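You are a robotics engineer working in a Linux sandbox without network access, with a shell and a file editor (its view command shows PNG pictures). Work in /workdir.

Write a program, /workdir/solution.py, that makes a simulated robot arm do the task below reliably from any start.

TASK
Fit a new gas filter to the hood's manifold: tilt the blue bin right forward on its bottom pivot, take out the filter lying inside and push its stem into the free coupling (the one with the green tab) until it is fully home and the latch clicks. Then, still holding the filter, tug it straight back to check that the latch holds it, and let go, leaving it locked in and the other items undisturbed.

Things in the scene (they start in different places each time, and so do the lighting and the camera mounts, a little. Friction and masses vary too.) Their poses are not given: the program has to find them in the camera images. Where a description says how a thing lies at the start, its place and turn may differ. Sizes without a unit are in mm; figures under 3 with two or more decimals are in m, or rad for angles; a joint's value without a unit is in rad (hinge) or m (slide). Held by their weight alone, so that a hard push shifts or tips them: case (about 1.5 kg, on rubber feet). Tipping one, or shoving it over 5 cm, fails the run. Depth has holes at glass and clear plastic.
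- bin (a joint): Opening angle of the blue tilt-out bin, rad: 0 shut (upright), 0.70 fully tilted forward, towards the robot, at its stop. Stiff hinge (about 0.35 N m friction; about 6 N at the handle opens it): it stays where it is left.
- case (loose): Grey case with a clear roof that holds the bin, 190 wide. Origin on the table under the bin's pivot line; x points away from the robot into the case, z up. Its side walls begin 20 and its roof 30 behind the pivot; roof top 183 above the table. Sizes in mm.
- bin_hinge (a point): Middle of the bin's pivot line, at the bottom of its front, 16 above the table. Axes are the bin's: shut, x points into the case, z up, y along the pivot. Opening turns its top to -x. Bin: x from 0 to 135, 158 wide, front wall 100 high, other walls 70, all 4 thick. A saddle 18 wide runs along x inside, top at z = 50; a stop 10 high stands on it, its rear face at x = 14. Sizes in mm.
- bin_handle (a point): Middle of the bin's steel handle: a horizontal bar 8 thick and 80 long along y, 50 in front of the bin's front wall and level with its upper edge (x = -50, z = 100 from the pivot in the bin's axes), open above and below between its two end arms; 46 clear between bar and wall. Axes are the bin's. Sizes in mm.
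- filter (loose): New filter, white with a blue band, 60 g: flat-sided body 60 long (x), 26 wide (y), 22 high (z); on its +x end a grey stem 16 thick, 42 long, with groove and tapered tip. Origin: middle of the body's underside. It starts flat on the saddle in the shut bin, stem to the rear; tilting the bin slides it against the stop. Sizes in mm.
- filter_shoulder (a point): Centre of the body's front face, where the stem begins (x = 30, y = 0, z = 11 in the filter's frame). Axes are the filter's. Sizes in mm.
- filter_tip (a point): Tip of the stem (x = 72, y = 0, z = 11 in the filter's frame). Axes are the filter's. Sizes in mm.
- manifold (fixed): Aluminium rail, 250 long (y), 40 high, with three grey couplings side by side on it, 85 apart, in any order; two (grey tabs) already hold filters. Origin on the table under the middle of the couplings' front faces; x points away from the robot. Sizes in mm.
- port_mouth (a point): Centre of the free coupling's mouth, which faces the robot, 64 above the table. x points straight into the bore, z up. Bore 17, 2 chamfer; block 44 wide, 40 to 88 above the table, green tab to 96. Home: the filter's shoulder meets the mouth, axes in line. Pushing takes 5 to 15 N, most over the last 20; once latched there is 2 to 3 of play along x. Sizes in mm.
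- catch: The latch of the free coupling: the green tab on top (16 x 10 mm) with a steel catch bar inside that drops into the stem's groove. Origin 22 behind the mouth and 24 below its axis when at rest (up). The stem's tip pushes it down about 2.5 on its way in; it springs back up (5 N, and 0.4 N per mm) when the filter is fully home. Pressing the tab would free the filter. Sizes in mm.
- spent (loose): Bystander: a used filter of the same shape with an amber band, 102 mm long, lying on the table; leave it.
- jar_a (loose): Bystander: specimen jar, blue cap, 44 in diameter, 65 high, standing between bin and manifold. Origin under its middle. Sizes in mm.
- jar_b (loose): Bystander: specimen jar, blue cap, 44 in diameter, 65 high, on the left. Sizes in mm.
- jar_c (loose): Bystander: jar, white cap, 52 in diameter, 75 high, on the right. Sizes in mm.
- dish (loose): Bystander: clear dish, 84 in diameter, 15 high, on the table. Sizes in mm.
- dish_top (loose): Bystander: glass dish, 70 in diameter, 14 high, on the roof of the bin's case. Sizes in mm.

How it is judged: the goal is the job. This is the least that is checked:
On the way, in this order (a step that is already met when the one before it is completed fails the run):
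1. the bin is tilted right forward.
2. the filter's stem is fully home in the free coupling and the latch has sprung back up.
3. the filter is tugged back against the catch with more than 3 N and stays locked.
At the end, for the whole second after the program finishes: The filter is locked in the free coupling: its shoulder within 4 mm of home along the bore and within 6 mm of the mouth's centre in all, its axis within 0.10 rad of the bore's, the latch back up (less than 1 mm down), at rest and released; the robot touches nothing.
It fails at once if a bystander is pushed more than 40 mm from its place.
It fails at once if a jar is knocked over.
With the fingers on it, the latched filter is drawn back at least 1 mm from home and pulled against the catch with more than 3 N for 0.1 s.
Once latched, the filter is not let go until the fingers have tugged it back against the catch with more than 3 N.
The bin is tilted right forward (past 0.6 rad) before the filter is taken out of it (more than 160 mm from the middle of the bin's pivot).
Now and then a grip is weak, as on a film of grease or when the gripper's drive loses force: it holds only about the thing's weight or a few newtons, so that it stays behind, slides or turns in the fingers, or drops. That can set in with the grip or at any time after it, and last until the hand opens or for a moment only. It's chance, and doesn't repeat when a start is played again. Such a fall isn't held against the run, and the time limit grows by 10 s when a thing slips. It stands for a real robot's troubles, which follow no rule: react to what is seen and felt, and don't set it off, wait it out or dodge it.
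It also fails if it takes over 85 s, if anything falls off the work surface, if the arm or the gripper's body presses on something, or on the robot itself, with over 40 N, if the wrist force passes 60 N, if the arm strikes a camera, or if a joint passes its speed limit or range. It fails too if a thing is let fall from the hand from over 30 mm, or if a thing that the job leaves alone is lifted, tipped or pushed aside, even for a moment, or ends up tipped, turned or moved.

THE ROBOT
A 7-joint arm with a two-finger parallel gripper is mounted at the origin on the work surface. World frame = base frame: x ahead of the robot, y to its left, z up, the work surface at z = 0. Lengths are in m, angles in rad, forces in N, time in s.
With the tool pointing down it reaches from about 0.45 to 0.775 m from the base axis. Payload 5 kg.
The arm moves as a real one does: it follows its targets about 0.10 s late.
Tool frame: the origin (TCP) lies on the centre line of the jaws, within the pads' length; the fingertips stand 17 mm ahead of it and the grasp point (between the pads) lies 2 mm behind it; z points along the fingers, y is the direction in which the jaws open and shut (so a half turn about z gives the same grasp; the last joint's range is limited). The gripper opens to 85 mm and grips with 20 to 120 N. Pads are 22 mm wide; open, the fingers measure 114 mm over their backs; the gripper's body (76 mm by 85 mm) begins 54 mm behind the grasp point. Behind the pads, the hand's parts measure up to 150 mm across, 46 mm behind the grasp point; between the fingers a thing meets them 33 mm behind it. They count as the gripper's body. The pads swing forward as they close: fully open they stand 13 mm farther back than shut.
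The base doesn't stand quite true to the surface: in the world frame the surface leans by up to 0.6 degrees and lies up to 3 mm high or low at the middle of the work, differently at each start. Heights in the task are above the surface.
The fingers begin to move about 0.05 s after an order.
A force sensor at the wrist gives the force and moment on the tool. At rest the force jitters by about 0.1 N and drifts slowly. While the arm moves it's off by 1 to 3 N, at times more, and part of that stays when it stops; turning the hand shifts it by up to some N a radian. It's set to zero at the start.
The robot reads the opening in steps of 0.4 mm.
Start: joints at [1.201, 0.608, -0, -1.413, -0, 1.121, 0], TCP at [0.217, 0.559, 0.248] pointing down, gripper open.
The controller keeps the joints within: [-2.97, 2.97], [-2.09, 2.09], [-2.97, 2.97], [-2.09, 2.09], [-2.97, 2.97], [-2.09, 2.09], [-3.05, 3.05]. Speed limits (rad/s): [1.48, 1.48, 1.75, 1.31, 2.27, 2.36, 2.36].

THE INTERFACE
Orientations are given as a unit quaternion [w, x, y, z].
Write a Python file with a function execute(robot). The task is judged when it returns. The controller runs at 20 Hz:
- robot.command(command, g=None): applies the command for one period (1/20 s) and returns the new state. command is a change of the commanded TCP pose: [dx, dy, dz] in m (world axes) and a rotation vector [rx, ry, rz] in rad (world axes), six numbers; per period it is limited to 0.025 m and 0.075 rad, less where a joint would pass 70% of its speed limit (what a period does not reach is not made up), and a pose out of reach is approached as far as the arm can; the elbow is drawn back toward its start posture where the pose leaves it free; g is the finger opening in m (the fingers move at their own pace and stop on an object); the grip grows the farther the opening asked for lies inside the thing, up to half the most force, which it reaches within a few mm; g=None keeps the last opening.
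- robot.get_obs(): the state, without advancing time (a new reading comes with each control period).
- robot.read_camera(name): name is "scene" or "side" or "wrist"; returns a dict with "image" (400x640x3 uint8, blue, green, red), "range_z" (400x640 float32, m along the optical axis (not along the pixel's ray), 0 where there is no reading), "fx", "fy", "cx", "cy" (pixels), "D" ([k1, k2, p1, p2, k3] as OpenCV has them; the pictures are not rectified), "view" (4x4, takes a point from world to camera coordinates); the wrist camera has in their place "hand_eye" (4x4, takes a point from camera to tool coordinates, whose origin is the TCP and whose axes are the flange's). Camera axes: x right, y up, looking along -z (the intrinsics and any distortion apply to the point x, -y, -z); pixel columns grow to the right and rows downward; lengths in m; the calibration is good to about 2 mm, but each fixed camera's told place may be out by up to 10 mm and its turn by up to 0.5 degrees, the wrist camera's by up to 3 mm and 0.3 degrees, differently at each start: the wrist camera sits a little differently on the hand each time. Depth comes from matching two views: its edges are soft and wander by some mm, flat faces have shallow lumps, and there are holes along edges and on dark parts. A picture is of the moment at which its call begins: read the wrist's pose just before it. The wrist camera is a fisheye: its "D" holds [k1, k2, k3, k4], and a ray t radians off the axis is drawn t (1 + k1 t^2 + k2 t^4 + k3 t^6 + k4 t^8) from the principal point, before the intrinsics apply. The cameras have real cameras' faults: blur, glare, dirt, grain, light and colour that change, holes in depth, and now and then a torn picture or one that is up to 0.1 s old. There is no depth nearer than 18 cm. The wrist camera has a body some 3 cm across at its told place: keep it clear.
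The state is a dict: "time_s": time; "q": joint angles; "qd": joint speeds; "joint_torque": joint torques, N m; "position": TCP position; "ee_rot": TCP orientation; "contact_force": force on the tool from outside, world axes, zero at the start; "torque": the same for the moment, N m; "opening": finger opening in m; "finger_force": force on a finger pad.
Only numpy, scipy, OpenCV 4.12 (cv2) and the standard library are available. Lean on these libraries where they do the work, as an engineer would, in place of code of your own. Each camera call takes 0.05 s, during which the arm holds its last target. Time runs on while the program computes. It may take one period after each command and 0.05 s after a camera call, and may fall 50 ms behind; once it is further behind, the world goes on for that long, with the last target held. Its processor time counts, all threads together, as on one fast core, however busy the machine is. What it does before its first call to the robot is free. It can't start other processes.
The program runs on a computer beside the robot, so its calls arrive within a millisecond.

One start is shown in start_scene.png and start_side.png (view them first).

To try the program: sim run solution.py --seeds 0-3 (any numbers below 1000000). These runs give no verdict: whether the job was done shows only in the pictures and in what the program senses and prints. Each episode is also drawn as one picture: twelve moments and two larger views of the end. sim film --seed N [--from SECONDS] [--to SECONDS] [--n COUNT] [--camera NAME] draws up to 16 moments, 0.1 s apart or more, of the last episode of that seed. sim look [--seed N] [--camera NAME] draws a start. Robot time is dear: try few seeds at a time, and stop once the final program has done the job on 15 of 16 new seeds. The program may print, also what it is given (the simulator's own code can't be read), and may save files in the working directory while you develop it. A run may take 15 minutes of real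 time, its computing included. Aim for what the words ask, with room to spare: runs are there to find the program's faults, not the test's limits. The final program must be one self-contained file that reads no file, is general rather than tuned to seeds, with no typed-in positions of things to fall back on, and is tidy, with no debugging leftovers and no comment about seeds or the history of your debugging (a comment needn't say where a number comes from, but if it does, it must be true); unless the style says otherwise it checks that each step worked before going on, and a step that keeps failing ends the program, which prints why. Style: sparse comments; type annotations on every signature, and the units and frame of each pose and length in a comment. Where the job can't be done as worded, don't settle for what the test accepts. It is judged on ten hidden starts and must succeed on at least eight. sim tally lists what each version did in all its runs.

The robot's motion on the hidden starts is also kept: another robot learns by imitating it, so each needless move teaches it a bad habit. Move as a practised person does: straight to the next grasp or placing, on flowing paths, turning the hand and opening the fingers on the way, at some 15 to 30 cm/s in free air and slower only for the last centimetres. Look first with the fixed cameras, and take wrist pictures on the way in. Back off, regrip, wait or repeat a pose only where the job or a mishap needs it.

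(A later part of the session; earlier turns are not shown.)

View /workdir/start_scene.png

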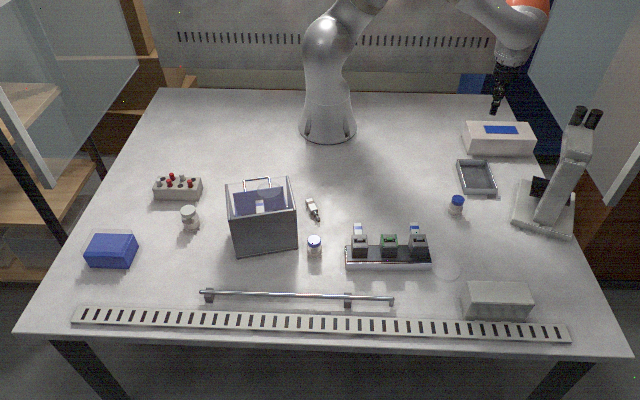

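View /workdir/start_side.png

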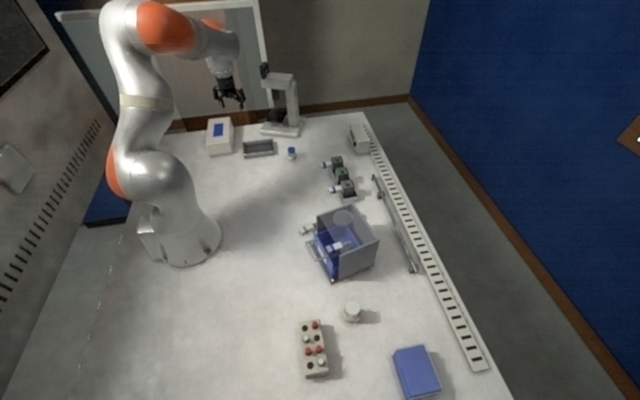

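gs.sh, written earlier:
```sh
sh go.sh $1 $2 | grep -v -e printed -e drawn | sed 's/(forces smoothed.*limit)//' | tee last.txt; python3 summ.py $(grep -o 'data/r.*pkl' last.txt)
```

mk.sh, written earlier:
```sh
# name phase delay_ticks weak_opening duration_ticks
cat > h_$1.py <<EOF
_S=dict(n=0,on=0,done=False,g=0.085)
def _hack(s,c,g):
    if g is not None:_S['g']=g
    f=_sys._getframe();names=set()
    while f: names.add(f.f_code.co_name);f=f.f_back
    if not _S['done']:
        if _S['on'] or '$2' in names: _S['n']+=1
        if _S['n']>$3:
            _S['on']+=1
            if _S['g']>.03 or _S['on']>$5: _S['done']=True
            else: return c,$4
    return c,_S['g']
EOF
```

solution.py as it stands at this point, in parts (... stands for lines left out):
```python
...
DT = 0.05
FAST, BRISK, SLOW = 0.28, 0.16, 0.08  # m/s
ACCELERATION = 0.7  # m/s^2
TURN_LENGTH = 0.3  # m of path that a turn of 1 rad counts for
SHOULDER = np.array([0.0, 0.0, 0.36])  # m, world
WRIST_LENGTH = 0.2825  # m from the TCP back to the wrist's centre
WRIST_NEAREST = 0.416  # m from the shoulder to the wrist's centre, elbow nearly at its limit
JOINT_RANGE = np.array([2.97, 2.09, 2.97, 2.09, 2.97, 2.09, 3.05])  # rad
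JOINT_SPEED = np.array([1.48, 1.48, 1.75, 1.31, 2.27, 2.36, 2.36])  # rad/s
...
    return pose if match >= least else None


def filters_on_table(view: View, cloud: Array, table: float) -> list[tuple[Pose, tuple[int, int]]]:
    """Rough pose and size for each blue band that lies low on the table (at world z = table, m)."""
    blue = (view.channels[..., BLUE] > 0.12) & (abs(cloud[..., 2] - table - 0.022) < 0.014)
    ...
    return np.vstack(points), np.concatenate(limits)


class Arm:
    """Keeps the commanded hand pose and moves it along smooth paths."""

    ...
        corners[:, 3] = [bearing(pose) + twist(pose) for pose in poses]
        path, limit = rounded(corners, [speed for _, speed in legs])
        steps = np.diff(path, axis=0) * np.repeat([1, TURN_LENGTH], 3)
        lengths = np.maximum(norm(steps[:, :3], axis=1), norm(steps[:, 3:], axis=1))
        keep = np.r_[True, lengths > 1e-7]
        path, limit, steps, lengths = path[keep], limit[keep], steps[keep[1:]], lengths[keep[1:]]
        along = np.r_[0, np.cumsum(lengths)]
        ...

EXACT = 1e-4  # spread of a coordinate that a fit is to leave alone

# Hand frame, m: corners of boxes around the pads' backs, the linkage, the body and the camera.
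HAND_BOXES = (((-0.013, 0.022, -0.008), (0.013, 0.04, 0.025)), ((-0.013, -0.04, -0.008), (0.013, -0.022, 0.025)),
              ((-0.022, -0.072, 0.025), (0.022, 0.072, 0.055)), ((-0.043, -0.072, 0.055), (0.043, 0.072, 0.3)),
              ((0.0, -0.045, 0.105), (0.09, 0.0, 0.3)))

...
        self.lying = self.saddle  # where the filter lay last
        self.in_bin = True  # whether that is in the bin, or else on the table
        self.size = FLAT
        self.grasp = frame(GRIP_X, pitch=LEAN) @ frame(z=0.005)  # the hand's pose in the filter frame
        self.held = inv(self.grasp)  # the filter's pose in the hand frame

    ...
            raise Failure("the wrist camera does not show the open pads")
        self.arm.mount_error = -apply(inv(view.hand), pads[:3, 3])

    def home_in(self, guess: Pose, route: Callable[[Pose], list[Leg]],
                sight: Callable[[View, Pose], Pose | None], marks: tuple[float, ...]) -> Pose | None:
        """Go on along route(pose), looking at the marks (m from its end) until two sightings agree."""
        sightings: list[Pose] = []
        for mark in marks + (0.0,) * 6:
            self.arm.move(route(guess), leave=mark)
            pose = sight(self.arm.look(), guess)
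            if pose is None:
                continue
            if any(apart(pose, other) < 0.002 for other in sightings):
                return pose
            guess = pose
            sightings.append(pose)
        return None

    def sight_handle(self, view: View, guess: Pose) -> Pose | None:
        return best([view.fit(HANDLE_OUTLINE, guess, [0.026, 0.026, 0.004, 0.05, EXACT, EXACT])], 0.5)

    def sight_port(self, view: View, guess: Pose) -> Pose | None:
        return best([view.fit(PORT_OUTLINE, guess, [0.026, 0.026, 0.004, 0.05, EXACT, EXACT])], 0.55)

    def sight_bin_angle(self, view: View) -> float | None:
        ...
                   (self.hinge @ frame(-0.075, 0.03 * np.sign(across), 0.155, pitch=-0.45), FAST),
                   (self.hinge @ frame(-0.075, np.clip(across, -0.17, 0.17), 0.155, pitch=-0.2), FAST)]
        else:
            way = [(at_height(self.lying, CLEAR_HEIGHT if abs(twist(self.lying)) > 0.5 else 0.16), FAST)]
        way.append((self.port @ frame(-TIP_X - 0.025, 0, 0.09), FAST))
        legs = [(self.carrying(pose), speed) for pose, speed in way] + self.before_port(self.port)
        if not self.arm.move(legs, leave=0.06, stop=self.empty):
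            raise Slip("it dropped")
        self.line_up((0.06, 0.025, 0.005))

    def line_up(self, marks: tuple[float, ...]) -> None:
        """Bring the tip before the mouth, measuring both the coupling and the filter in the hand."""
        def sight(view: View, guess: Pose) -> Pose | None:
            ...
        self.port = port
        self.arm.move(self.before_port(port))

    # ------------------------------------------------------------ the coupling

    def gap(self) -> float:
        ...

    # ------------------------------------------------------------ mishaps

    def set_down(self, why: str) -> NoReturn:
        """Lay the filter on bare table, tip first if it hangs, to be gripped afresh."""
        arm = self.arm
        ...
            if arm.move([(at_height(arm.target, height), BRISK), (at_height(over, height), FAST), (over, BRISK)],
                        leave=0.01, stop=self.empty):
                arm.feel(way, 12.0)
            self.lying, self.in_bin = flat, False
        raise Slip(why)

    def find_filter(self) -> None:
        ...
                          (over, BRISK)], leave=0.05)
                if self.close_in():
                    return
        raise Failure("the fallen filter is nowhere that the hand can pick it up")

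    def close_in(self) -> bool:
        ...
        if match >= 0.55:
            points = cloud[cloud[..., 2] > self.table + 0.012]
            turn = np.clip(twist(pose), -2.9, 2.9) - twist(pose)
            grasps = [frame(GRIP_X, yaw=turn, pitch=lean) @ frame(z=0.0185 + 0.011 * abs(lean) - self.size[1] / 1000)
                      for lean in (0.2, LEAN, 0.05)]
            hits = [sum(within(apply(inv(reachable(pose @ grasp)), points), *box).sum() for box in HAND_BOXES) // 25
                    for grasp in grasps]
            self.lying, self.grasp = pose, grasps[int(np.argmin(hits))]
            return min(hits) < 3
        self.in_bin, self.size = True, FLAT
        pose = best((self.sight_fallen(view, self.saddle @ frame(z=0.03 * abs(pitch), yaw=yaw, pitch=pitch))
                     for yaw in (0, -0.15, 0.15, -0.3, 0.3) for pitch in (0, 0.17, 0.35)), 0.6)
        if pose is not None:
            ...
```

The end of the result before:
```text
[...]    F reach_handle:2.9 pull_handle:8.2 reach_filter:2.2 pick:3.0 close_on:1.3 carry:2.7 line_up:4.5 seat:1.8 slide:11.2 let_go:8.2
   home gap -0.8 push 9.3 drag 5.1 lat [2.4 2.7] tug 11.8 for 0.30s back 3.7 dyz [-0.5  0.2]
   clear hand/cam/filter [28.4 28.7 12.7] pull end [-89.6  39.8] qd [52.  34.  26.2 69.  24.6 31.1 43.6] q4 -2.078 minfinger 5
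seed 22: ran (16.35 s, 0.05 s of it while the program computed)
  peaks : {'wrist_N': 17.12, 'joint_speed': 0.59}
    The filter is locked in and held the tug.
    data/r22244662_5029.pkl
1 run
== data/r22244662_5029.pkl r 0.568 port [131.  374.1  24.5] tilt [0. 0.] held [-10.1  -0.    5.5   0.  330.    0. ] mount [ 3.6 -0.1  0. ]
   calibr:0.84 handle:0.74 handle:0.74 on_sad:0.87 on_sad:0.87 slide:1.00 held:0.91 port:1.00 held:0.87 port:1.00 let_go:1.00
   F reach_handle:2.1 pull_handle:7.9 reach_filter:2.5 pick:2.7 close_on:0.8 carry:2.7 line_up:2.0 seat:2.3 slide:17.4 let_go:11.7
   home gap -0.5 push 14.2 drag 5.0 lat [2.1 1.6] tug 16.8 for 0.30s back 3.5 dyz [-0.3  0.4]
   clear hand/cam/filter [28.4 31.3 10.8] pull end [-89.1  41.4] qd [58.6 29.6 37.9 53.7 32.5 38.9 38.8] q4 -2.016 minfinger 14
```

```bash
cd /workdir; python3 an.py data/r22212446_493.pkl | tail -5; cp b.png c.png;  python3 an.py data/r22195426_2414.pkl line_up close_on pick| cut -c1-130
```

View /workdir/b.png

View /workdir/c.png

```text
sight_slide 8.35 [ 532.3 -217.2  102.7  -89.2 -699.6  -14.2] d [0.1 0.  0.  0.  0.  0. ] 1.0
sight_fallen 12.65 [  578.8   115.6    10.2 -1768.9     0.      0. ] d [ -0.3   0.6  -0.1 -72.3   0.    0. ] 0.67
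sight_fallen 14.64 [  578.1   119.2    11.1 -1765.5     0.1     0. ] d [-2.1 -1.1  0.1 91.1  0.1  0. ] 0.81
sight_fallen 16.10 [  578.8   115.5    12.3 -1789.     -0.      0. ] d [-0.1  0.7 -0.  67.5 -0.   0. ] 0.86
sight_fallen 17.50 [  578.9   115.9    10.1 -1769.7     0.     -0. ] d [-0.5  0.9 -0.  86.9  0.  -0. ] 0.76
mount [ 1.2 -4.1 -1.2]
calibrate_wrist 0.10 [ 212.6  559.8  249.5 1201.     0.     0. ] d [-1.2  4.1  1.2  0.   0.   0. ] 0.84
sight_handle 2.45 [550.8 126.1  13.1  87.7   0.    0. ] d [ 7.   0.3 -2.9 14.6  0.   0. ] 0.79
sight_handle 2.75 [550.8 126.2  12.6  87.5   0.   -0. ] d [ 0.   0.1 -0.5 -0.2  0.  -0. ] 0.77
sight_on_saddle 6.10 [ 547.1  125.3   89.2   12.3 -698.6   48.4] d [  2.5  -0.6   0.  -57.6   0.    0. ] 0.79
sight_on_saddle 6.30 [ 547.   125.3   89.1   10.7 -698.5   49.4] d [ 2.3 -0.3  0.  61.2  0.   0. ] 0.82
sight_slide 7.40 [ 539.1  124.5   98.1   10.8 -698.2   49.3] d [-0.3  0.   0.  -0.   0.  -0. ] 1.0
sight_held 9.00 [ 509.8 -115.4  146.4 -125.4    2.4   -0. ] d [-0.2  0.1 -0.   0.   2.4  0. ] 0.85
sight_port 9.00 [ 613.6 -147.5   54.7 -183.6    0.    -0. ] d [ 8.4 -4.1 -9.3 -8.6  0.  -0. ] 0.97
sight_held 9.35 [ 522.7 -130.5  103.5 -117.9  195.6   -0.1] d [ 0.1  0.1 -0.6  0.  -7.6  0. ] 0.9
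sight_port 9.35 [ 613.7 -141.5   60.5 -169.6    0.     0. ] d [-0.9  6.   5.8 14.   0.   0. ] 0.92
sight_held 9.76 [ 529.2 -135.    82.5 -101.3  233.5   -0.1] d [-0.5  0.1 -0.2  0.  10.8  0. ] 0.8
sight_port 9.76 [ 614.  -139.    56.7 -180.     0.     0. ] d [-1.1  8.5  2.1  3.6  0.   0. ] 0.5
sight_held 9.96 [ 532.8 -138.    70.5  -91.4  240.2   -0.1] d [-0.2 -0.  -0.1  0.   8.4  0. ] 0.77
sight_port 9.96 [ 613.7 -141.3   59.4 -171.6    0.    -0. ] d [-1.   6.1  4.8 12.  -0.  -0. ] 0.53
sight_held 10.01 [ 533.3 -138.1   68.9  -90.6  236.9   -0.1] d [-0.2 -0.  -0.1  0.   5.5  0. ] 0.78
sight_port 10.01 [ 613.1 -141.3   57.  -167.1    0.    -0. ] d [-1.6  6.1  2.3 16.5 -0.   0. ] 0.4
sight_held 10.06 [ 533.3 -138.1   68.3  -90.1  237.8    0. ] d [-0.3 -0.  -0.2  0.   6.1  0. ] 0.79
sight_port 10.06 [ 613.5 -137.9   57.  -166.     0.     0. ] d [-1.8  9.4  2.3 17.5 -0.   0. ] 0.52
sight_held 10.11 [ 533.4 -138.2   68.2  -90.   239.7   -0. ] d [-0.3 -0.  -0.   0.   7.9  0. ] 0.73
sight_port 10.11 [ 613.3 -141.4   58.6 -170.     0.    -0. ] d [-1.3  6.   3.9 13.6 -0.   0. ] 0.37
sight_held 10.16 [ 533.4 -138.2   68.2  -89.9  239.4   -0. ] d [-0.3 -0.  -0.1  0.   7.6 -0. ] 0.73
sight_port 10.16 [ 613.1 -141.3   57.8 -169.4    0.    -0. ] d [-1.5  6.   3.1 14.2 -0.  -0. ] 0.39
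sight_held 10.21 [ 533.4 -138.2   68.2  -89.9  239.9    0. ] d [-0.3 -0.  -0.   0.   8.1 -0. ] 0.74
sight_port 10.21 [ 613.5 -138.3   57.4 -167.2    0.     0. ] d [-1.7  9.1  2.7 16.4  0.   0. ] 0.58
sight_fallen 13.06 [ 375.9 -261.    10.7 -550.5   -0.     0. ] d [ 0.6 -0.9 -0.6 54.5 -0.   0. ] 0.6
sight_fallen 13.16 [ 375.3 -260.2   10.  -554.2   -0.1    0.1] d [-1.   0.4 -0.7 -3.7 -0.1  0. ] 0.76
line_u 9.10 [-104.3    1.9   77.7   36.6  375.4   -0.2] lag [ 3.5 -2.3 -8.8] F [ 0.3 -1.8 -0.5] M [ -1.8 -45.   -0.5] 25.6 15
line_u 9.15 [-102.5    0.5   73.6   37.5  390.    -0.2] lag [  4.1  -2.  -11.5] F [-1.2 -1.2  0.4] M [  0.3 -40.8  -1.6] 24.8 64
line_u 9.20 [-100.3   -0.5   67.9   41.4  407.    -0.2] lag [  4.5  -2.1 -12.9] F [-0.8 -0.3 -0.1] M [  2.8 -45.4  -1.7] 24.8 65
line_u 9.25 [-97.9  -1.6  61.3  46.4 425.5  -0.2] lag [  4.5  -2.1 -13. ] F [-0.8 -0.1 -0.7] M [  4.3 -48.7  -1.6] 24.8 65
line_u 9.30 [-95.5  -2.7  54.5  51.6 444.4  -0.2] lag [  4.6  -2.1 -13.2] F [-0.5  0.2 -0.8] M [  3.2 -51.6  -2.2] 24.8 65
line_u 9.35 [-93.   -3.8  47.6  57.  463.3  -0.2] lag [  4.5  -2.1 -13. ] F [-0.4  0.3 -1.4] M [  4.  -53.7  -1.6] 24.8 65
line_u 9.66 [-88.5  -5.9  34.4  67.3 499.    0. ] lag [ 2.3 -1.1 -6.6] F [-1.5 -0.1  2. ] M [  6.9 -44.5  -3.6] 24.8 65
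line_u 9.71 [-87.4  -6.4  31.9  69.7 500.3   0. ] lag [  3.3  -1.7 -10.4] F [-0.6 -0.4  1.9] M [  6.3 -46.9  -2.8] 24.8 65
line_u 9.76 [-85.6  -7.2  26.9  73.7 503.3  -0.1] lag [ 3.1 -1.6 -9.9] F [ 0.6 -0.3 -0. ] M [  4.7 -57.9  -1.2] 24.8 65
line_u 9.86 [-83.2  -8.6  18.4  80.2 508.9   0. ] lag [ 1.6 -0.8 -4.4] F [-0.7 -0.6 -1.5] M [  6.1 -62.5  -0.9] 24.8 65
line_u 9.91 [-82.4  -9.   16.4  82.1 510.8   0. ] lag [ 1.4 -0.6 -3.7] F [-2.1 -3.3 18. ] M [-16.9 162.1  21.8] 24.8 77
line_u 9.96 [-81.8  -9.5  14.9  83.5 512.4  -0.2] lag [ 0.8 -0.1 -2.3] F [ 3.5 -1.6  2.9] M [  0.3 -61.4   0.9] 24.8 65
close_ 6.95 [ -15.5    0.    74.7  -59.  -368.5   40.1] lag [ 0.6  0.  -1.3] F [ 0.7 -0.7 -1.2] M [-0.7 39.8 -1. ] 48.1 0
close_ 7.00 [ -15.2   -0.    73.8  -59.4 -368.6   40.3] lag [ 0.3  0.  -0.4] F [ 0.1 -0.4 -0.4] M [ 0.5 40.1 -0.2] 42.1 0
close_ 7.05 [ -15.     0.    73.5  -59.5 -368.7   40.5] lag [ 0.1  0.  -0.1] F [-0.1 -0.6 -0.1] M [-0.1 39.6 -0.9] 34.6 0
close_ 7.10 [ -14.9    0.    73.4  -59.6 -368.7   40.5] lag [-0.2  0.   0.7] F [-0.1 -0.5 -0.2] M [ 0.4 39.6 -0.9] 27.1 0
close_ 7.15 [ -15.     0.    73.7  -59.6 -368.7   40.5] lag [-0.1  0.   0.4] F [ 0.  -0.5 -0.1] M [ 0.6 42.  -1.3] 24.8 59
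close_ 13.76 [-216.8 -363.5    3.  -643.2  330.2    0.1] lag [-0.2  0.1 -0.8] F [-0.7 -0.4 -0.6] M [-19.5 -29.8  -1.4] 48.1 0
close_ 13.81 [-217.  -363.7    2.6 -642.6  330.1   -0.3] lag [ 0.   0.3 -0.5] F [-1.6 -7.3 44.8] M [-19.8 246.7  43.6] 42.5 23
close_ 13.86 [-216.9 -364.     3.1 -642.4  329.9   -0.5] lag [-0.1  0.6 -1. ] F [-3.1 -9.2 67.2] M [106.  337.7  31.6] 35.3 33
pick 6.40 [ -30.2   -0.4  106.1  -39.3 -362.3   26.6] lag [ 2.8  0.  -4.8] F [-0.3 -1.3 -0.3] M [ 2.  37.3 -0.4] 48.1 0
pick 6.45 [ -28.7   -0.4  103.7  -43.1 -363.7   29.2] lag [ 2.7  0.1 -5.5] F [ 0.  -0.9  0.7] M [ 0.8 38.2 -1.3] 48.1 0
pick 6.50 [ -27.2   -0.4  100.9  -45.4 -364.5   30.8] lag [ 2.5  0.1 -5.6] F [-0.2 -0.4  0.3] M [-1.  39.6 -0.2] 48.1 0
pick 6.55 [ -25.9   -0.3   98.   -47.  -365.1   32. ] lag [ 2.7  0.1 -5.9] F [-0.7 -0.5  0.6] M [ 2.1 38.9 -0.7] 48.1 0
pick 6.60 [ -24.5   -0.2   94.9  -48.7 -365.6   33.1] lag [ 2.6  0.1 -5.9] F [-0.5 -0.2  0. ] M [ 1.8 38.9 -1.8] 48.1 0
pick 6.65 [ -23.1   -0.2   91.8  -50.3 -366.1   34.2] lag [ 2.7  0.1 -6.2] F [-0.7  0.2  0.3] M [ 0.8 38.7 -1.6] 48.1 0
pick 6.70 [ -21.7   -0.2   88.6  -51.9 -366.6   35.3] lag [ 2.7  0.1 -6. ] F [-0.7  0.2  0.3] M [ 0.9 39.8 -0.8] 48.1 0
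pick 6.75 [ -20.2   -0.1   85.5  -53.5 -367.1   36.4] lag [ 2.6  0.1 -5.7] F [-0.  -0.5 -0.2] M [ 1.4 38.7 -1. ] 48.1 0
pick 6.80 [ -18.9   -0.1   82.4  -55.1 -367.5   37.5] lag [ 2.7  0.1 -6. ] F [-0.5 -1.1  0.3] M [ 0.8 39.8 -1.5] 48.1 0
pick 6.85 [ -17.5   -0.    79.3  -56.6 -368.    38.5] lag [ 2.3  0.1 -5.2] F [-0.2 -0.4 -0. ] M [ 0.3 39.8 -1.1] 48.1 0
pick 6.90 [ -16.3   -0.    76.6  -58.  -368.5   39.5] lag [ 1.4  0.  -3.2] F [ 0.1 -0.5 -0.5] M [ 0.1 39.6 -0.7] 48.1 0
pick 7.20 [ -15.2   -0.    74.   -59.6 -368.8   40.5] lag [-1.1  0.   1.5] F [ 0.1 -0.7 -0.9] M [ 0.4 44.3 -0.1] 24.8 59
pick 7.25 [ -15.8    0.    74.7  -59.5 -368.7   40.5] lag [-2.7 -0.   3.6] F [ 0.7 -0.5 -1.5] M [ 0.3 44.2 -0.6] 24.8 59
pick 7.30 [ -17.1    0.    76.3  -59.6 -368.6   40.5] lag [-4.7  0.   6. ] F [ 1.  -0.3 -2.1] M [-1.3 42.6 -0.4] 24.8 59
pick 7.35 [ -19.5   -0.    79.2  -59.6 -368.6   40.5] lag [-6.8  0.   8.5] F [ 0.9 -0.3 -2.4] M [-1.2 43.2  0.1] 24.8 59
pick 7.40 [ -22.9   -0.    83.4  -59.6 -368.5   40.4] lag [-7.6  0.   9.6] F [ 0.9 -0.8 -1.7] M [-0.5 44.8 -0.3] 25.6 23
pick 13.26 [-208.9 -368.7   29.7 -687.8  329.7   -0. ] lag [-1.   0.6 -3.2] F [ 0.2 -0.7  1.3] M [-20.  -28.9  -2.7] 48.1 0
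pick 13.31 [-209.2 -368.5   28.5 -684.8  329.5   -0. ] lag [-1.5  1.  -5. ] F [ 0.2 -1.1  1.2] M [-20.7 -27.9  -2.9] 48.1 0
pick 13.36 [-210.  -368.    26.  -680.5  329.6   -0. ] lag [-1.7  1.2 -5.7] F [ 0.  -0.6  0.5] M [-21.3 -29.5  -3.5] 48.1 0
pick 13.41 [-210.9 -367.4   23.1 -675.7  329.8   -0. ] lag [-1.8  1.2 -6.1] F [-0.2 -0.7  0.5] M [-20.6 -27.6  -2.4] 48.1 0
pick 13.46 [-211.8 -366.8   19.9 -670.6  329.8   -0. ] lag [-1.8  1.2 -6.3] F [ 0.4 -0.6  0.4] M [-20.9 -28.8  -0.5] 48.1 0
pick 13.51 [-212.7 -366.2   16.6 -665.2  329.9    0. ] lag [-1.9  1.3 -6.4] F [-0.1 -1.2  0. ] M [-21.2 -28.3  -1.4] 48.1 0
pick 13.56 [-213.7 -365.5   13.3 -659.8  329.9    0. ] lag [-1.7  1.2 -6. ] F [-0.1 -0.5  0.2] M [-19.9 -29.1  -2. ] 48.1 0
pick 13.61 [-214.7 -364.9   10.1 -654.6  329.9    0. ] lag [-1.7  1.2 -6. ] F [ 0.1 -0.4  0.3] M [-20.3 -28.5  -2.2] 48.1 0
pick 13.66 [-215.6 -364.3    7.  -649.6  329.9    0. ] lag [-1.3  0.9 -4.6] F [ 0.3 -0.9 -0.3] M [-18.3 -28.5  -1.9] 48.1 0
pick 13.71 [-216.3 -363.8    4.4 -645.5  329.9    0.1] lag [-0.7  0.4 -2.3] F [-0.4 -0.5 -1. ] M [-20.4 -29.2  -1. ] 48.1 0
```

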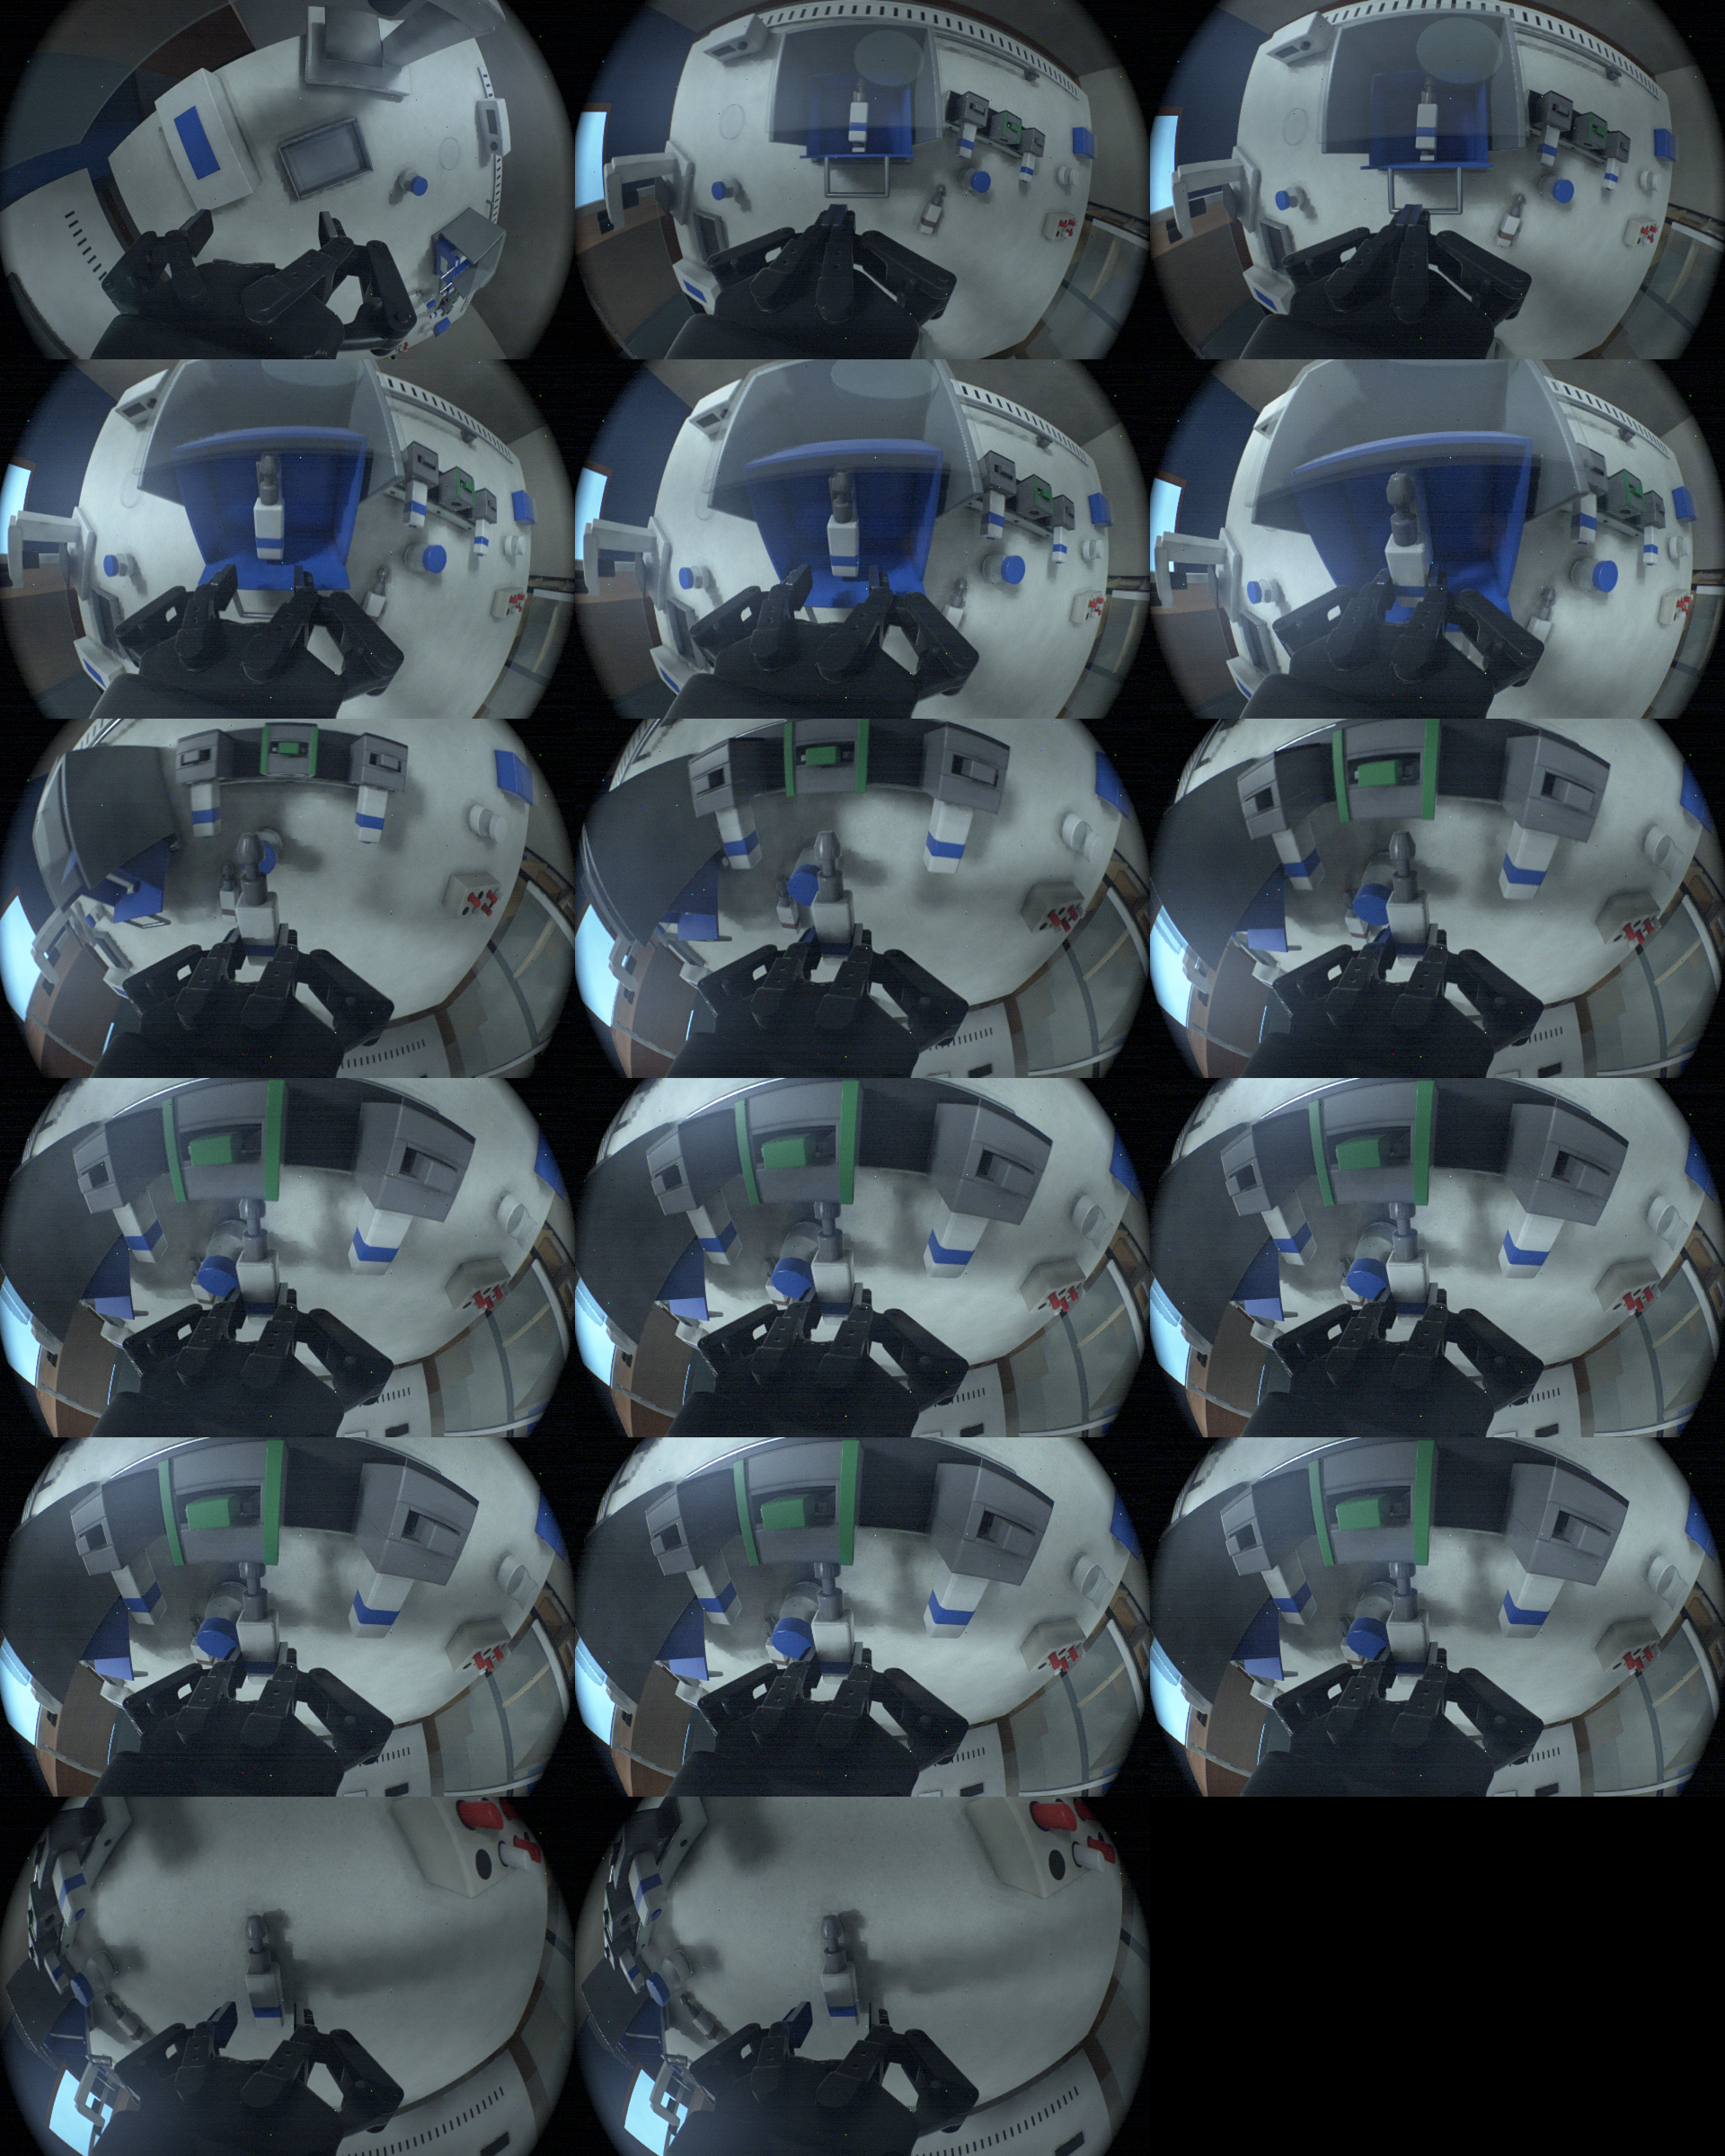

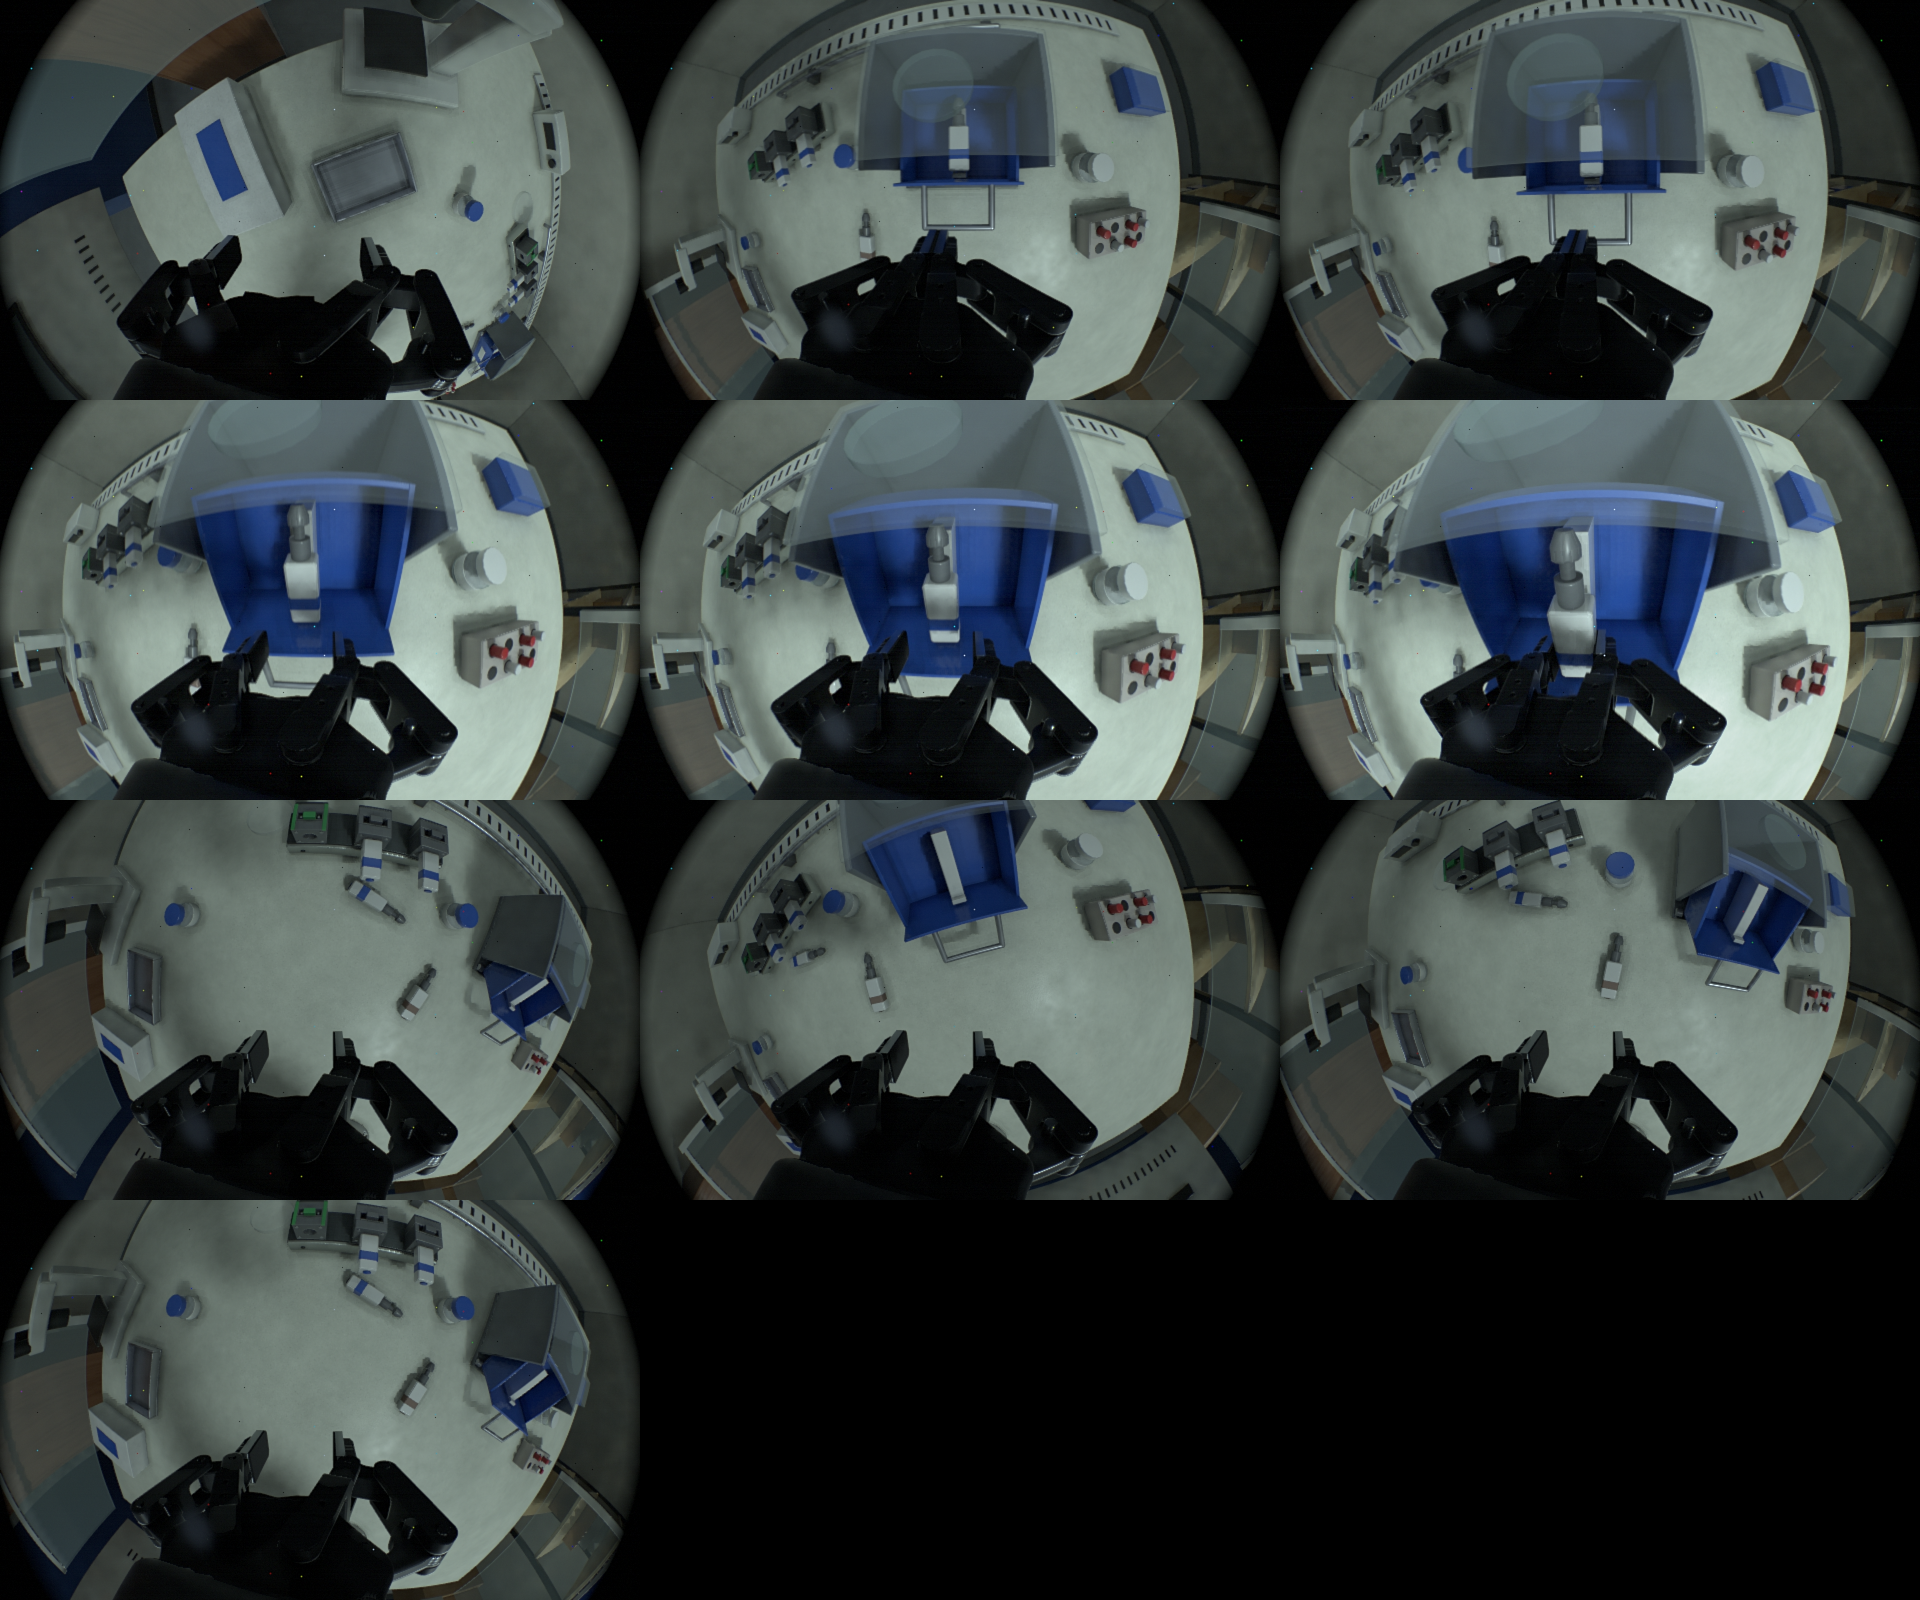

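```bash
cd /workdir; python3 - <<'E'
s=open('solution.py').read()
def rep(a,b):
    global s
    assert s.count(a)==1,a
    s=s.replace(a,b)
def between(a,b,new):
    global s
    i=s.index(a);j=s.index(b,i) if b else len(s);s=s[:i]+new+s[j:]
between("def best(","def filters_on_table",'''def best(fits: Iterable[tuple[Pose, float]], least: float, enough: float = 1.0) -> Pose | None:
    """The best of View.fit's results if its match reaches least; one that reaches enough ends the search."""
    found = None
    for pose, match in fits:
        if match >= least:
            found, least = pose, match
        if match >= enough:
            break
    return found


''')
rep("WRIST_NEAREST = 0.416","UPPER_ARM, FOREARM = 0.42, 0.40  # m\nWRIST_NEAREST = 0.416")
rep("TURN_LENGTH = 0.3  # m of path that a turn of 1 rad counts for","TURN_LENGTH, ELBOW_LENGTH = 0.3, 0.38  # m of path that 1 rad of the hand's turn, or of the elbow's, counts for")
rep('''        lengths = np.maximum(norm(steps[:, :3], axis=1), norm(steps[:, 3:], axis=1))
''','''        lengths = np.max([norm(steps[:, :3], axis=1), norm(steps[:, 3:], axis=1),
                          ELBOW_LENGTH * abs(np.diff(elbow_angles(path)))], axis=0)
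''')
rep('''class Arm:''','''def elbow_angles(path: Array) -> Array:
    """The elbow's bend (rad) for rows of the hand's coords()."""
    wrists = path[:, :3] + Rotation.from_euler("ZYX", path[:, 3:]).apply(WRIST_LENGTH * Z)
    reach = np.maximum(norm(wrists - SHOULDER, axis=1), WRIST_NEAREST)
    return np.arccos(np.minimum((reach ** 2 - UPPER_ARM ** 2 - FOREARM ** 2) / (2 * UPPER_ARM * FOREARM), 1))


class Arm:''')
between("              ((-0.022, -0.072, 0.025)","class Job",'''              ((-0.021, -0.05, 0.025), (0.021, 0.05, 0.04)), ((-0.021, -0.07, 0.04), (0.021, 0.07, 0.3)),
              ((-0.04, -0.046, 0.07), (0.04, 0.046, 0.3)), ((0.0, -0.045, 0.105), (0.09, 0.0, 0.3)))


''')
between("    def home_in","    def sight_handle",'''    def home_in(self, guess: Pose, route: Callable[[Pose], list[Leg]], sight: Callable[[View, Pose], Pose | None],
                marks: tuple[float, ...], ready: Callable[[], bool] = lambda: True) -> Pose | None:
        """Go on along route(pose), looking at the marks (m from its end) until two sightings agree.

        A single one is not trusted, as a picture taken under way may be stale or torn.
        """
        sightings: list[Pose] = []
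        for mark in marks + (0.0,) * 6:
            self.arm.move(route(guess), leave=mark)
            pose = sight(self.arm.look(), guess)
            if pose is None:
                continue
            if ready() and any(apart(pose, other) < 0.002 for other in sightings):
                return pose
            guess = pose
            sightings.append(pose)
        return None

''')
rep('''best([view.fit(HANDLE_OUTLINE, guess, [0.026, 0.026, 0.004, 0.05, EXACT, EXACT])], 0.5)''','''best((view.fit(HANDLE_OUTLINE, guess @ frame(z=z), [0.026, 0.026, 0.004, 0.05, EXACT, EXACT])
                     for z in (0, -0.007, 0.007)), 0.5, 0.7)''')
rep('''best([view.fit(PORT_OUTLINE, guess, [0.026, 0.026, 0.004, 0.05, EXACT, EXACT])], 0.55)''','''best((view.fit(PORT_OUTLINE, guess @ frame(z=z), [0.026, 0.026, 0.004, 0.05, EXACT, EXACT])
                     for z in (0, 0.005, -0.005, 0.01, -0.01)), 0.65, 0.8)''')
between("    def line_up","    # ------------------------------------------------------------ the coupling",'''    def fit_to_insert(self) -> bool:
        """Whether the filter sits in the fingers so that the hand can push it home."""
        x, _, z, _, lean, _ = coords(inv(self.held))
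        hand = self.before_port(self.port)[0][0]
        return (-0.026 < x < -0.002 and -0.004 < z < 0.016 and -0.25 < lean < 0.7
                and np.allclose(reachable(hand), hand, atol=0.01))

    def line_up(self, marks: tuple[float, ...]) -> None:
        """Bring the tip before the mouth, measuring both the coupling and the filter in the hand."""
        steady = False

        def sight(view: View, guess: Pose) -> Pose | None:
            nonlocal steady
            if self.empty():
                raise Slip("it dropped")
            held = self.sight_held(view)
            steady = held is self.held
            if held is not None:
                self.held = held
            if not self.fit_to_insert():
                self.set_down("it slid or turned too far")
            return self.sight_port(view, guess)

        def route(port: Pose) -> list[Leg]:
            return self.before_port(port @ frame(z=0.02))

        port = self.home_in(self.port, route, sight, marks, lambda: steady)
        if port is None:
            self.set_down("it could not be lined up with the coupling")
        self.port = port
        self.arm.move(self.before_port(port))

''')
rep("self.line_up((0.06, 0.025, 0.005))","self.line_up((0.04, 0.012))")
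rep('''        way.append((self.port @ frame(-TIP_X - 0.025, 0, 0.09), FAST))
''','''            if not self.fit_to_insert():
                self.arm.move([(self.carrying(way[0][0]), FAST)], leave=0.02, stop=self.empty)
                self.set_down("it could only be reached with a grip that will not do for the push")
        way.append((self.port @ frame(-TIP_X - 0.025, 0, 0.09), FAST))
''')
rep('''at_height(self.lying, CLEAR_HEIGHT if abs(twist(self.lying)) > 0.5 else 0.16)''','''at_height(self.lying, CLEAR_HEIGHT if abs(twist(self.lying)) > 0.5 else 0.15)''')
rep('''            self.lying, self.in_bin = flat, False
''','''            self.lying, self.in_bin, self.grasp = flat, False, self.table_grasp(GRIP_X, 0.25)
''')
rep('''    def set_down(''','''    def table_grasp(self, x: float, lean: float, yaw: float = 0.0) -> Pose:
        """Hand in the filter frame, at x (m) along it, with the closing pads just clear of the table."""
        return frame(x, yaw=yaw, pitch=lean) @ frame(z=0.0195 + 0.011 * abs(lean) - self.size[1] / 1000)

    def set_down(''')
between("            grasps = [frame(GRIP_X","        self.in_bin, self.size = True",'''            grasps = [self.table_grasp(x, lean, turn) for x in (GRIP_X, -0.02, 0.004, 0.018)
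                      for lean in (0.25, 0.4, 0.05, -0.2)]
            points = points[norm(points[:, :2] - pose[:2, 3], axis=1) < 0.16]
            hits = [sum(within(apply(inv(reachable(pose @ grasp)), points), *box).sum() for box in HAND_BOXES) // 20
                    for grasp in grasps]
            if min(hits) > 2:
                raise Failure("the fallen filter lies where the hand has no room")
            self.lying, self.grasp = pose, grasps[int(np.argmin(hits))]
            return True
''')
rep('''"the fallen filter is nowhere that the hand can pick it up"''','''"the filter is neither on the saddle nor in sight on the table"''')
rep('''        self.in_bin, self.size = True, FLAT
''','''        self.in_bin, self.size, self.grasp = True, FLAT, BIN_GRASP
''')
rep("self.grasp = frame(GRIP_X, pitch=LEAN) @ frame(z=0.005)  #","self.grasp = BIN_GRASP  #")
rep('''
# Hand frame, m: corners''','''BIN_GRASP = frame(GRIP_X, pitch=LEAN) @ frame(z=0.005)  # the hand's pose in the filter frame

# Hand frame, m: corners''')
rep("self.grasp = BIN_GRASP  # the hand's pose in the filter frame","self.grasp = BIN_GRASP")
open('solution.py','w').write(s)
E
sh mk.sh turn carry 25 0.026 999; sh mk.sh push push 0 0.02598 999
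sh gs.sh 138 | cut -c1-260;  sh gs.sh 20 h_drop.py| cut -c1-260; sh gs.sh 21 h_turn.py| cut -c1-260; sh gs.sh 22 h_push.py| cut -c1-260
```

```text
seed 138: ran (16.5 s, 0.05 s of it while the program computed)
  peaks : {'wrist_N': 17.6, 'joint_speed': 0.54}
    The filter is locked in and held the tug.
    data/r22329926_2414.pkl
1 run
== data/r22329926_2414.pkl r 0.565 port [  39.2 -272.3 -256.4] tilt [ 93.7 231.8] held [-10.1  -0.    5.5   0.  330.    0. ] mount [ 1.2 -4.1 -1.2]
   calibr:0.84 handle:0.79 handle:0.78 on_sad:0.84 on_sad:0.84 slide:0.97 held:0.83 port:0.98 held:0.85 port:0.95 let_go:1.00
   F reach_handle:2.5 pull_handle:7.8 reach_filter:2.6 pick:2.6 close_on:1.2 carry:3.3 line_up:2.3 seat:2.4 slide:18.8 let_go:11.9
   home gap -1.0 push 18.0 drag 18.0 lat [0.9 7.5] tug 16.5 for 0.30s back 3.4 dyz [-0.  -0.4]
   clear hand/cam/filter [28.4 31.3 10.9] pull end [-89.1  41. ] qd [35.2 35.4 12.6 54.   7.2 50.5 23.4] q4 -2.062 minfinger 59
seed 20: ran (30.76 s, 0.36 s of it while the program computed)
  peaks : {'wrist_N': 15.69, 'joint_speed': 0.56}
    Picking the filter up again: it dropped.
    Picking the filter up again: it could only be reached with a grip that will not do for the push.
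    The filter is locked in and held the tug.
    data/r22357240_493.pkl
1 run
== data/r22357240_493.pkl r 0.586 port [ 38.8 449.4 354.4] tilt [0. 0.] held [ -9.   -0.   11.7  -0.  250.   -0. ] mount [ 1.8 -0.4 -2.3]
   calibr:0.81 handle:0.87 handle:0.78 on_sad:0.80 on_sad:0.73 slide:1.00 fallen:0.70 fallen:0.65 fallen:0.66 slide:0.45 fallen:0.48 fallen:0.59 fallen:0.60 slide:0.93 held:0.76 port:0.98 held:0.77 port:1.00 let_go:0.97
   F reach_handle:2.8 pull_handle:8.8 reach_filter:2.9 pick:2.7 close_on:12.9 carry:4.1 find_filter:3.7 close_in:1.9 set_down:4.6 line_up:2.4 seat:1.6 slide:16.6 let_go:11.6
   home gap -0.6 push 16.1 drag 4.0 lat [3.6 6.4] tug 15.6 for 0.30s back 3.4 dyz [-0.5  2.3]
   clear hand/cam/filter [28.5 31.2 14.5] pull end [-88.  44.] qd [43.4 32.9 28.1 55.5 19.3 47.1 34.7] q4 -2.001 minfinger 0
seed 21: ran (28.23 s, 1.93 s of it while the program computed)
  peaks : {'wrist_N': 16.41, 'joint_speed': 0.56}
    Picking the filter up again: it could not be lined up with the coupling.
    The filter is locked in and held the tug.
    data/r22388916_771.pkl
1 run
== data/r22388916_771.pkl r 0.492 port [ 307.5 -209.4  279.9] tilt [0. 0.] held [ -6.7  -0.   12.6   0.  400.    0. ] mount [ 1.6 -0.4 -1.6]
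   calibr:0.84 handle:0.90 handle:0.84 on_sad:0.87 on_sad:0.80 slide:1.00 held:0.10 port:1.00 held:0.11 port:0.98 held:0.12 port:1.00 held:0.12 port:1.00 held:0.11 port:0.98 held:0.13 port:1.00 held:0.12 port:1.00 held:0.12 port:1.00 fallen:0.08 fallen:0.07 fa
   F reach_handle:2.9 pull_handle:8.0 reach_filter:2.2 pick:3.1 close_on:1.4 carry:3.7 line_up:3.0 set_down:2.4 find_filter:16.7 close_in:1.7 seat:1.3 slide:17.0 let_go:11.7
   home gap -0.2 push 11.7 drag 4.8 lat [1.8 3.2] tug 16.9 for 0.35s back 3.4 dyz [-0.5  0.4]
   clear hand/cam/filter [28.4 28.7 16.7] pull end [-89.6  39.8] qd [53.5 36.2 26.2 55.8 24.  31.9 42.4] q4 -2.078 minfinger 0
seed 22: ran (18.3 s, 0.05 s of it while the program computed)
  peaks : {'wrist_N': 13.48, 'joint_speed': 0.6}
    The filter is locked in and held the tug.
    data/r22410084_5029.pkl
1 run
== data/r22410084_5029.pkl r 0.568 port [131.1 374.1  24.9] tilt [0. 0.] held [-13.4   0.    6.3   0.  330.3  -0. ] mount [ 3.6 -0.1  0. ]
   calibr:0.84 handle:0.74 handle:0.74 on_sad:0.87 on_sad:0.87 slide:1.00 held:0.92 port:1.00 held:0.87 port:1.00 slide:1.00 slide:1.00 let_go:1.00
   F reach_handle:2.1 pull_handle:8.8 reach_filter:2.3 pick:2.5 close_on:1.3 carry:2.2 line_up:3.0 seat:1.5 slide:13.6 regrip:0.8 let_go:9.7
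   home gap -8.5 push 9.8 drag 5.3 lat [1.8 1.2] tug 13.5 for 0.30s back 9.5 dyz [-0.2 -0.7]
   clear hand/cam/filter [28.4 31.3  7.6] pull end [-89.2  41. ] qd [59.3 29.1 38.7 52.9 32.1 38.9 38.4] q4 -2.016 minfinger 1
```

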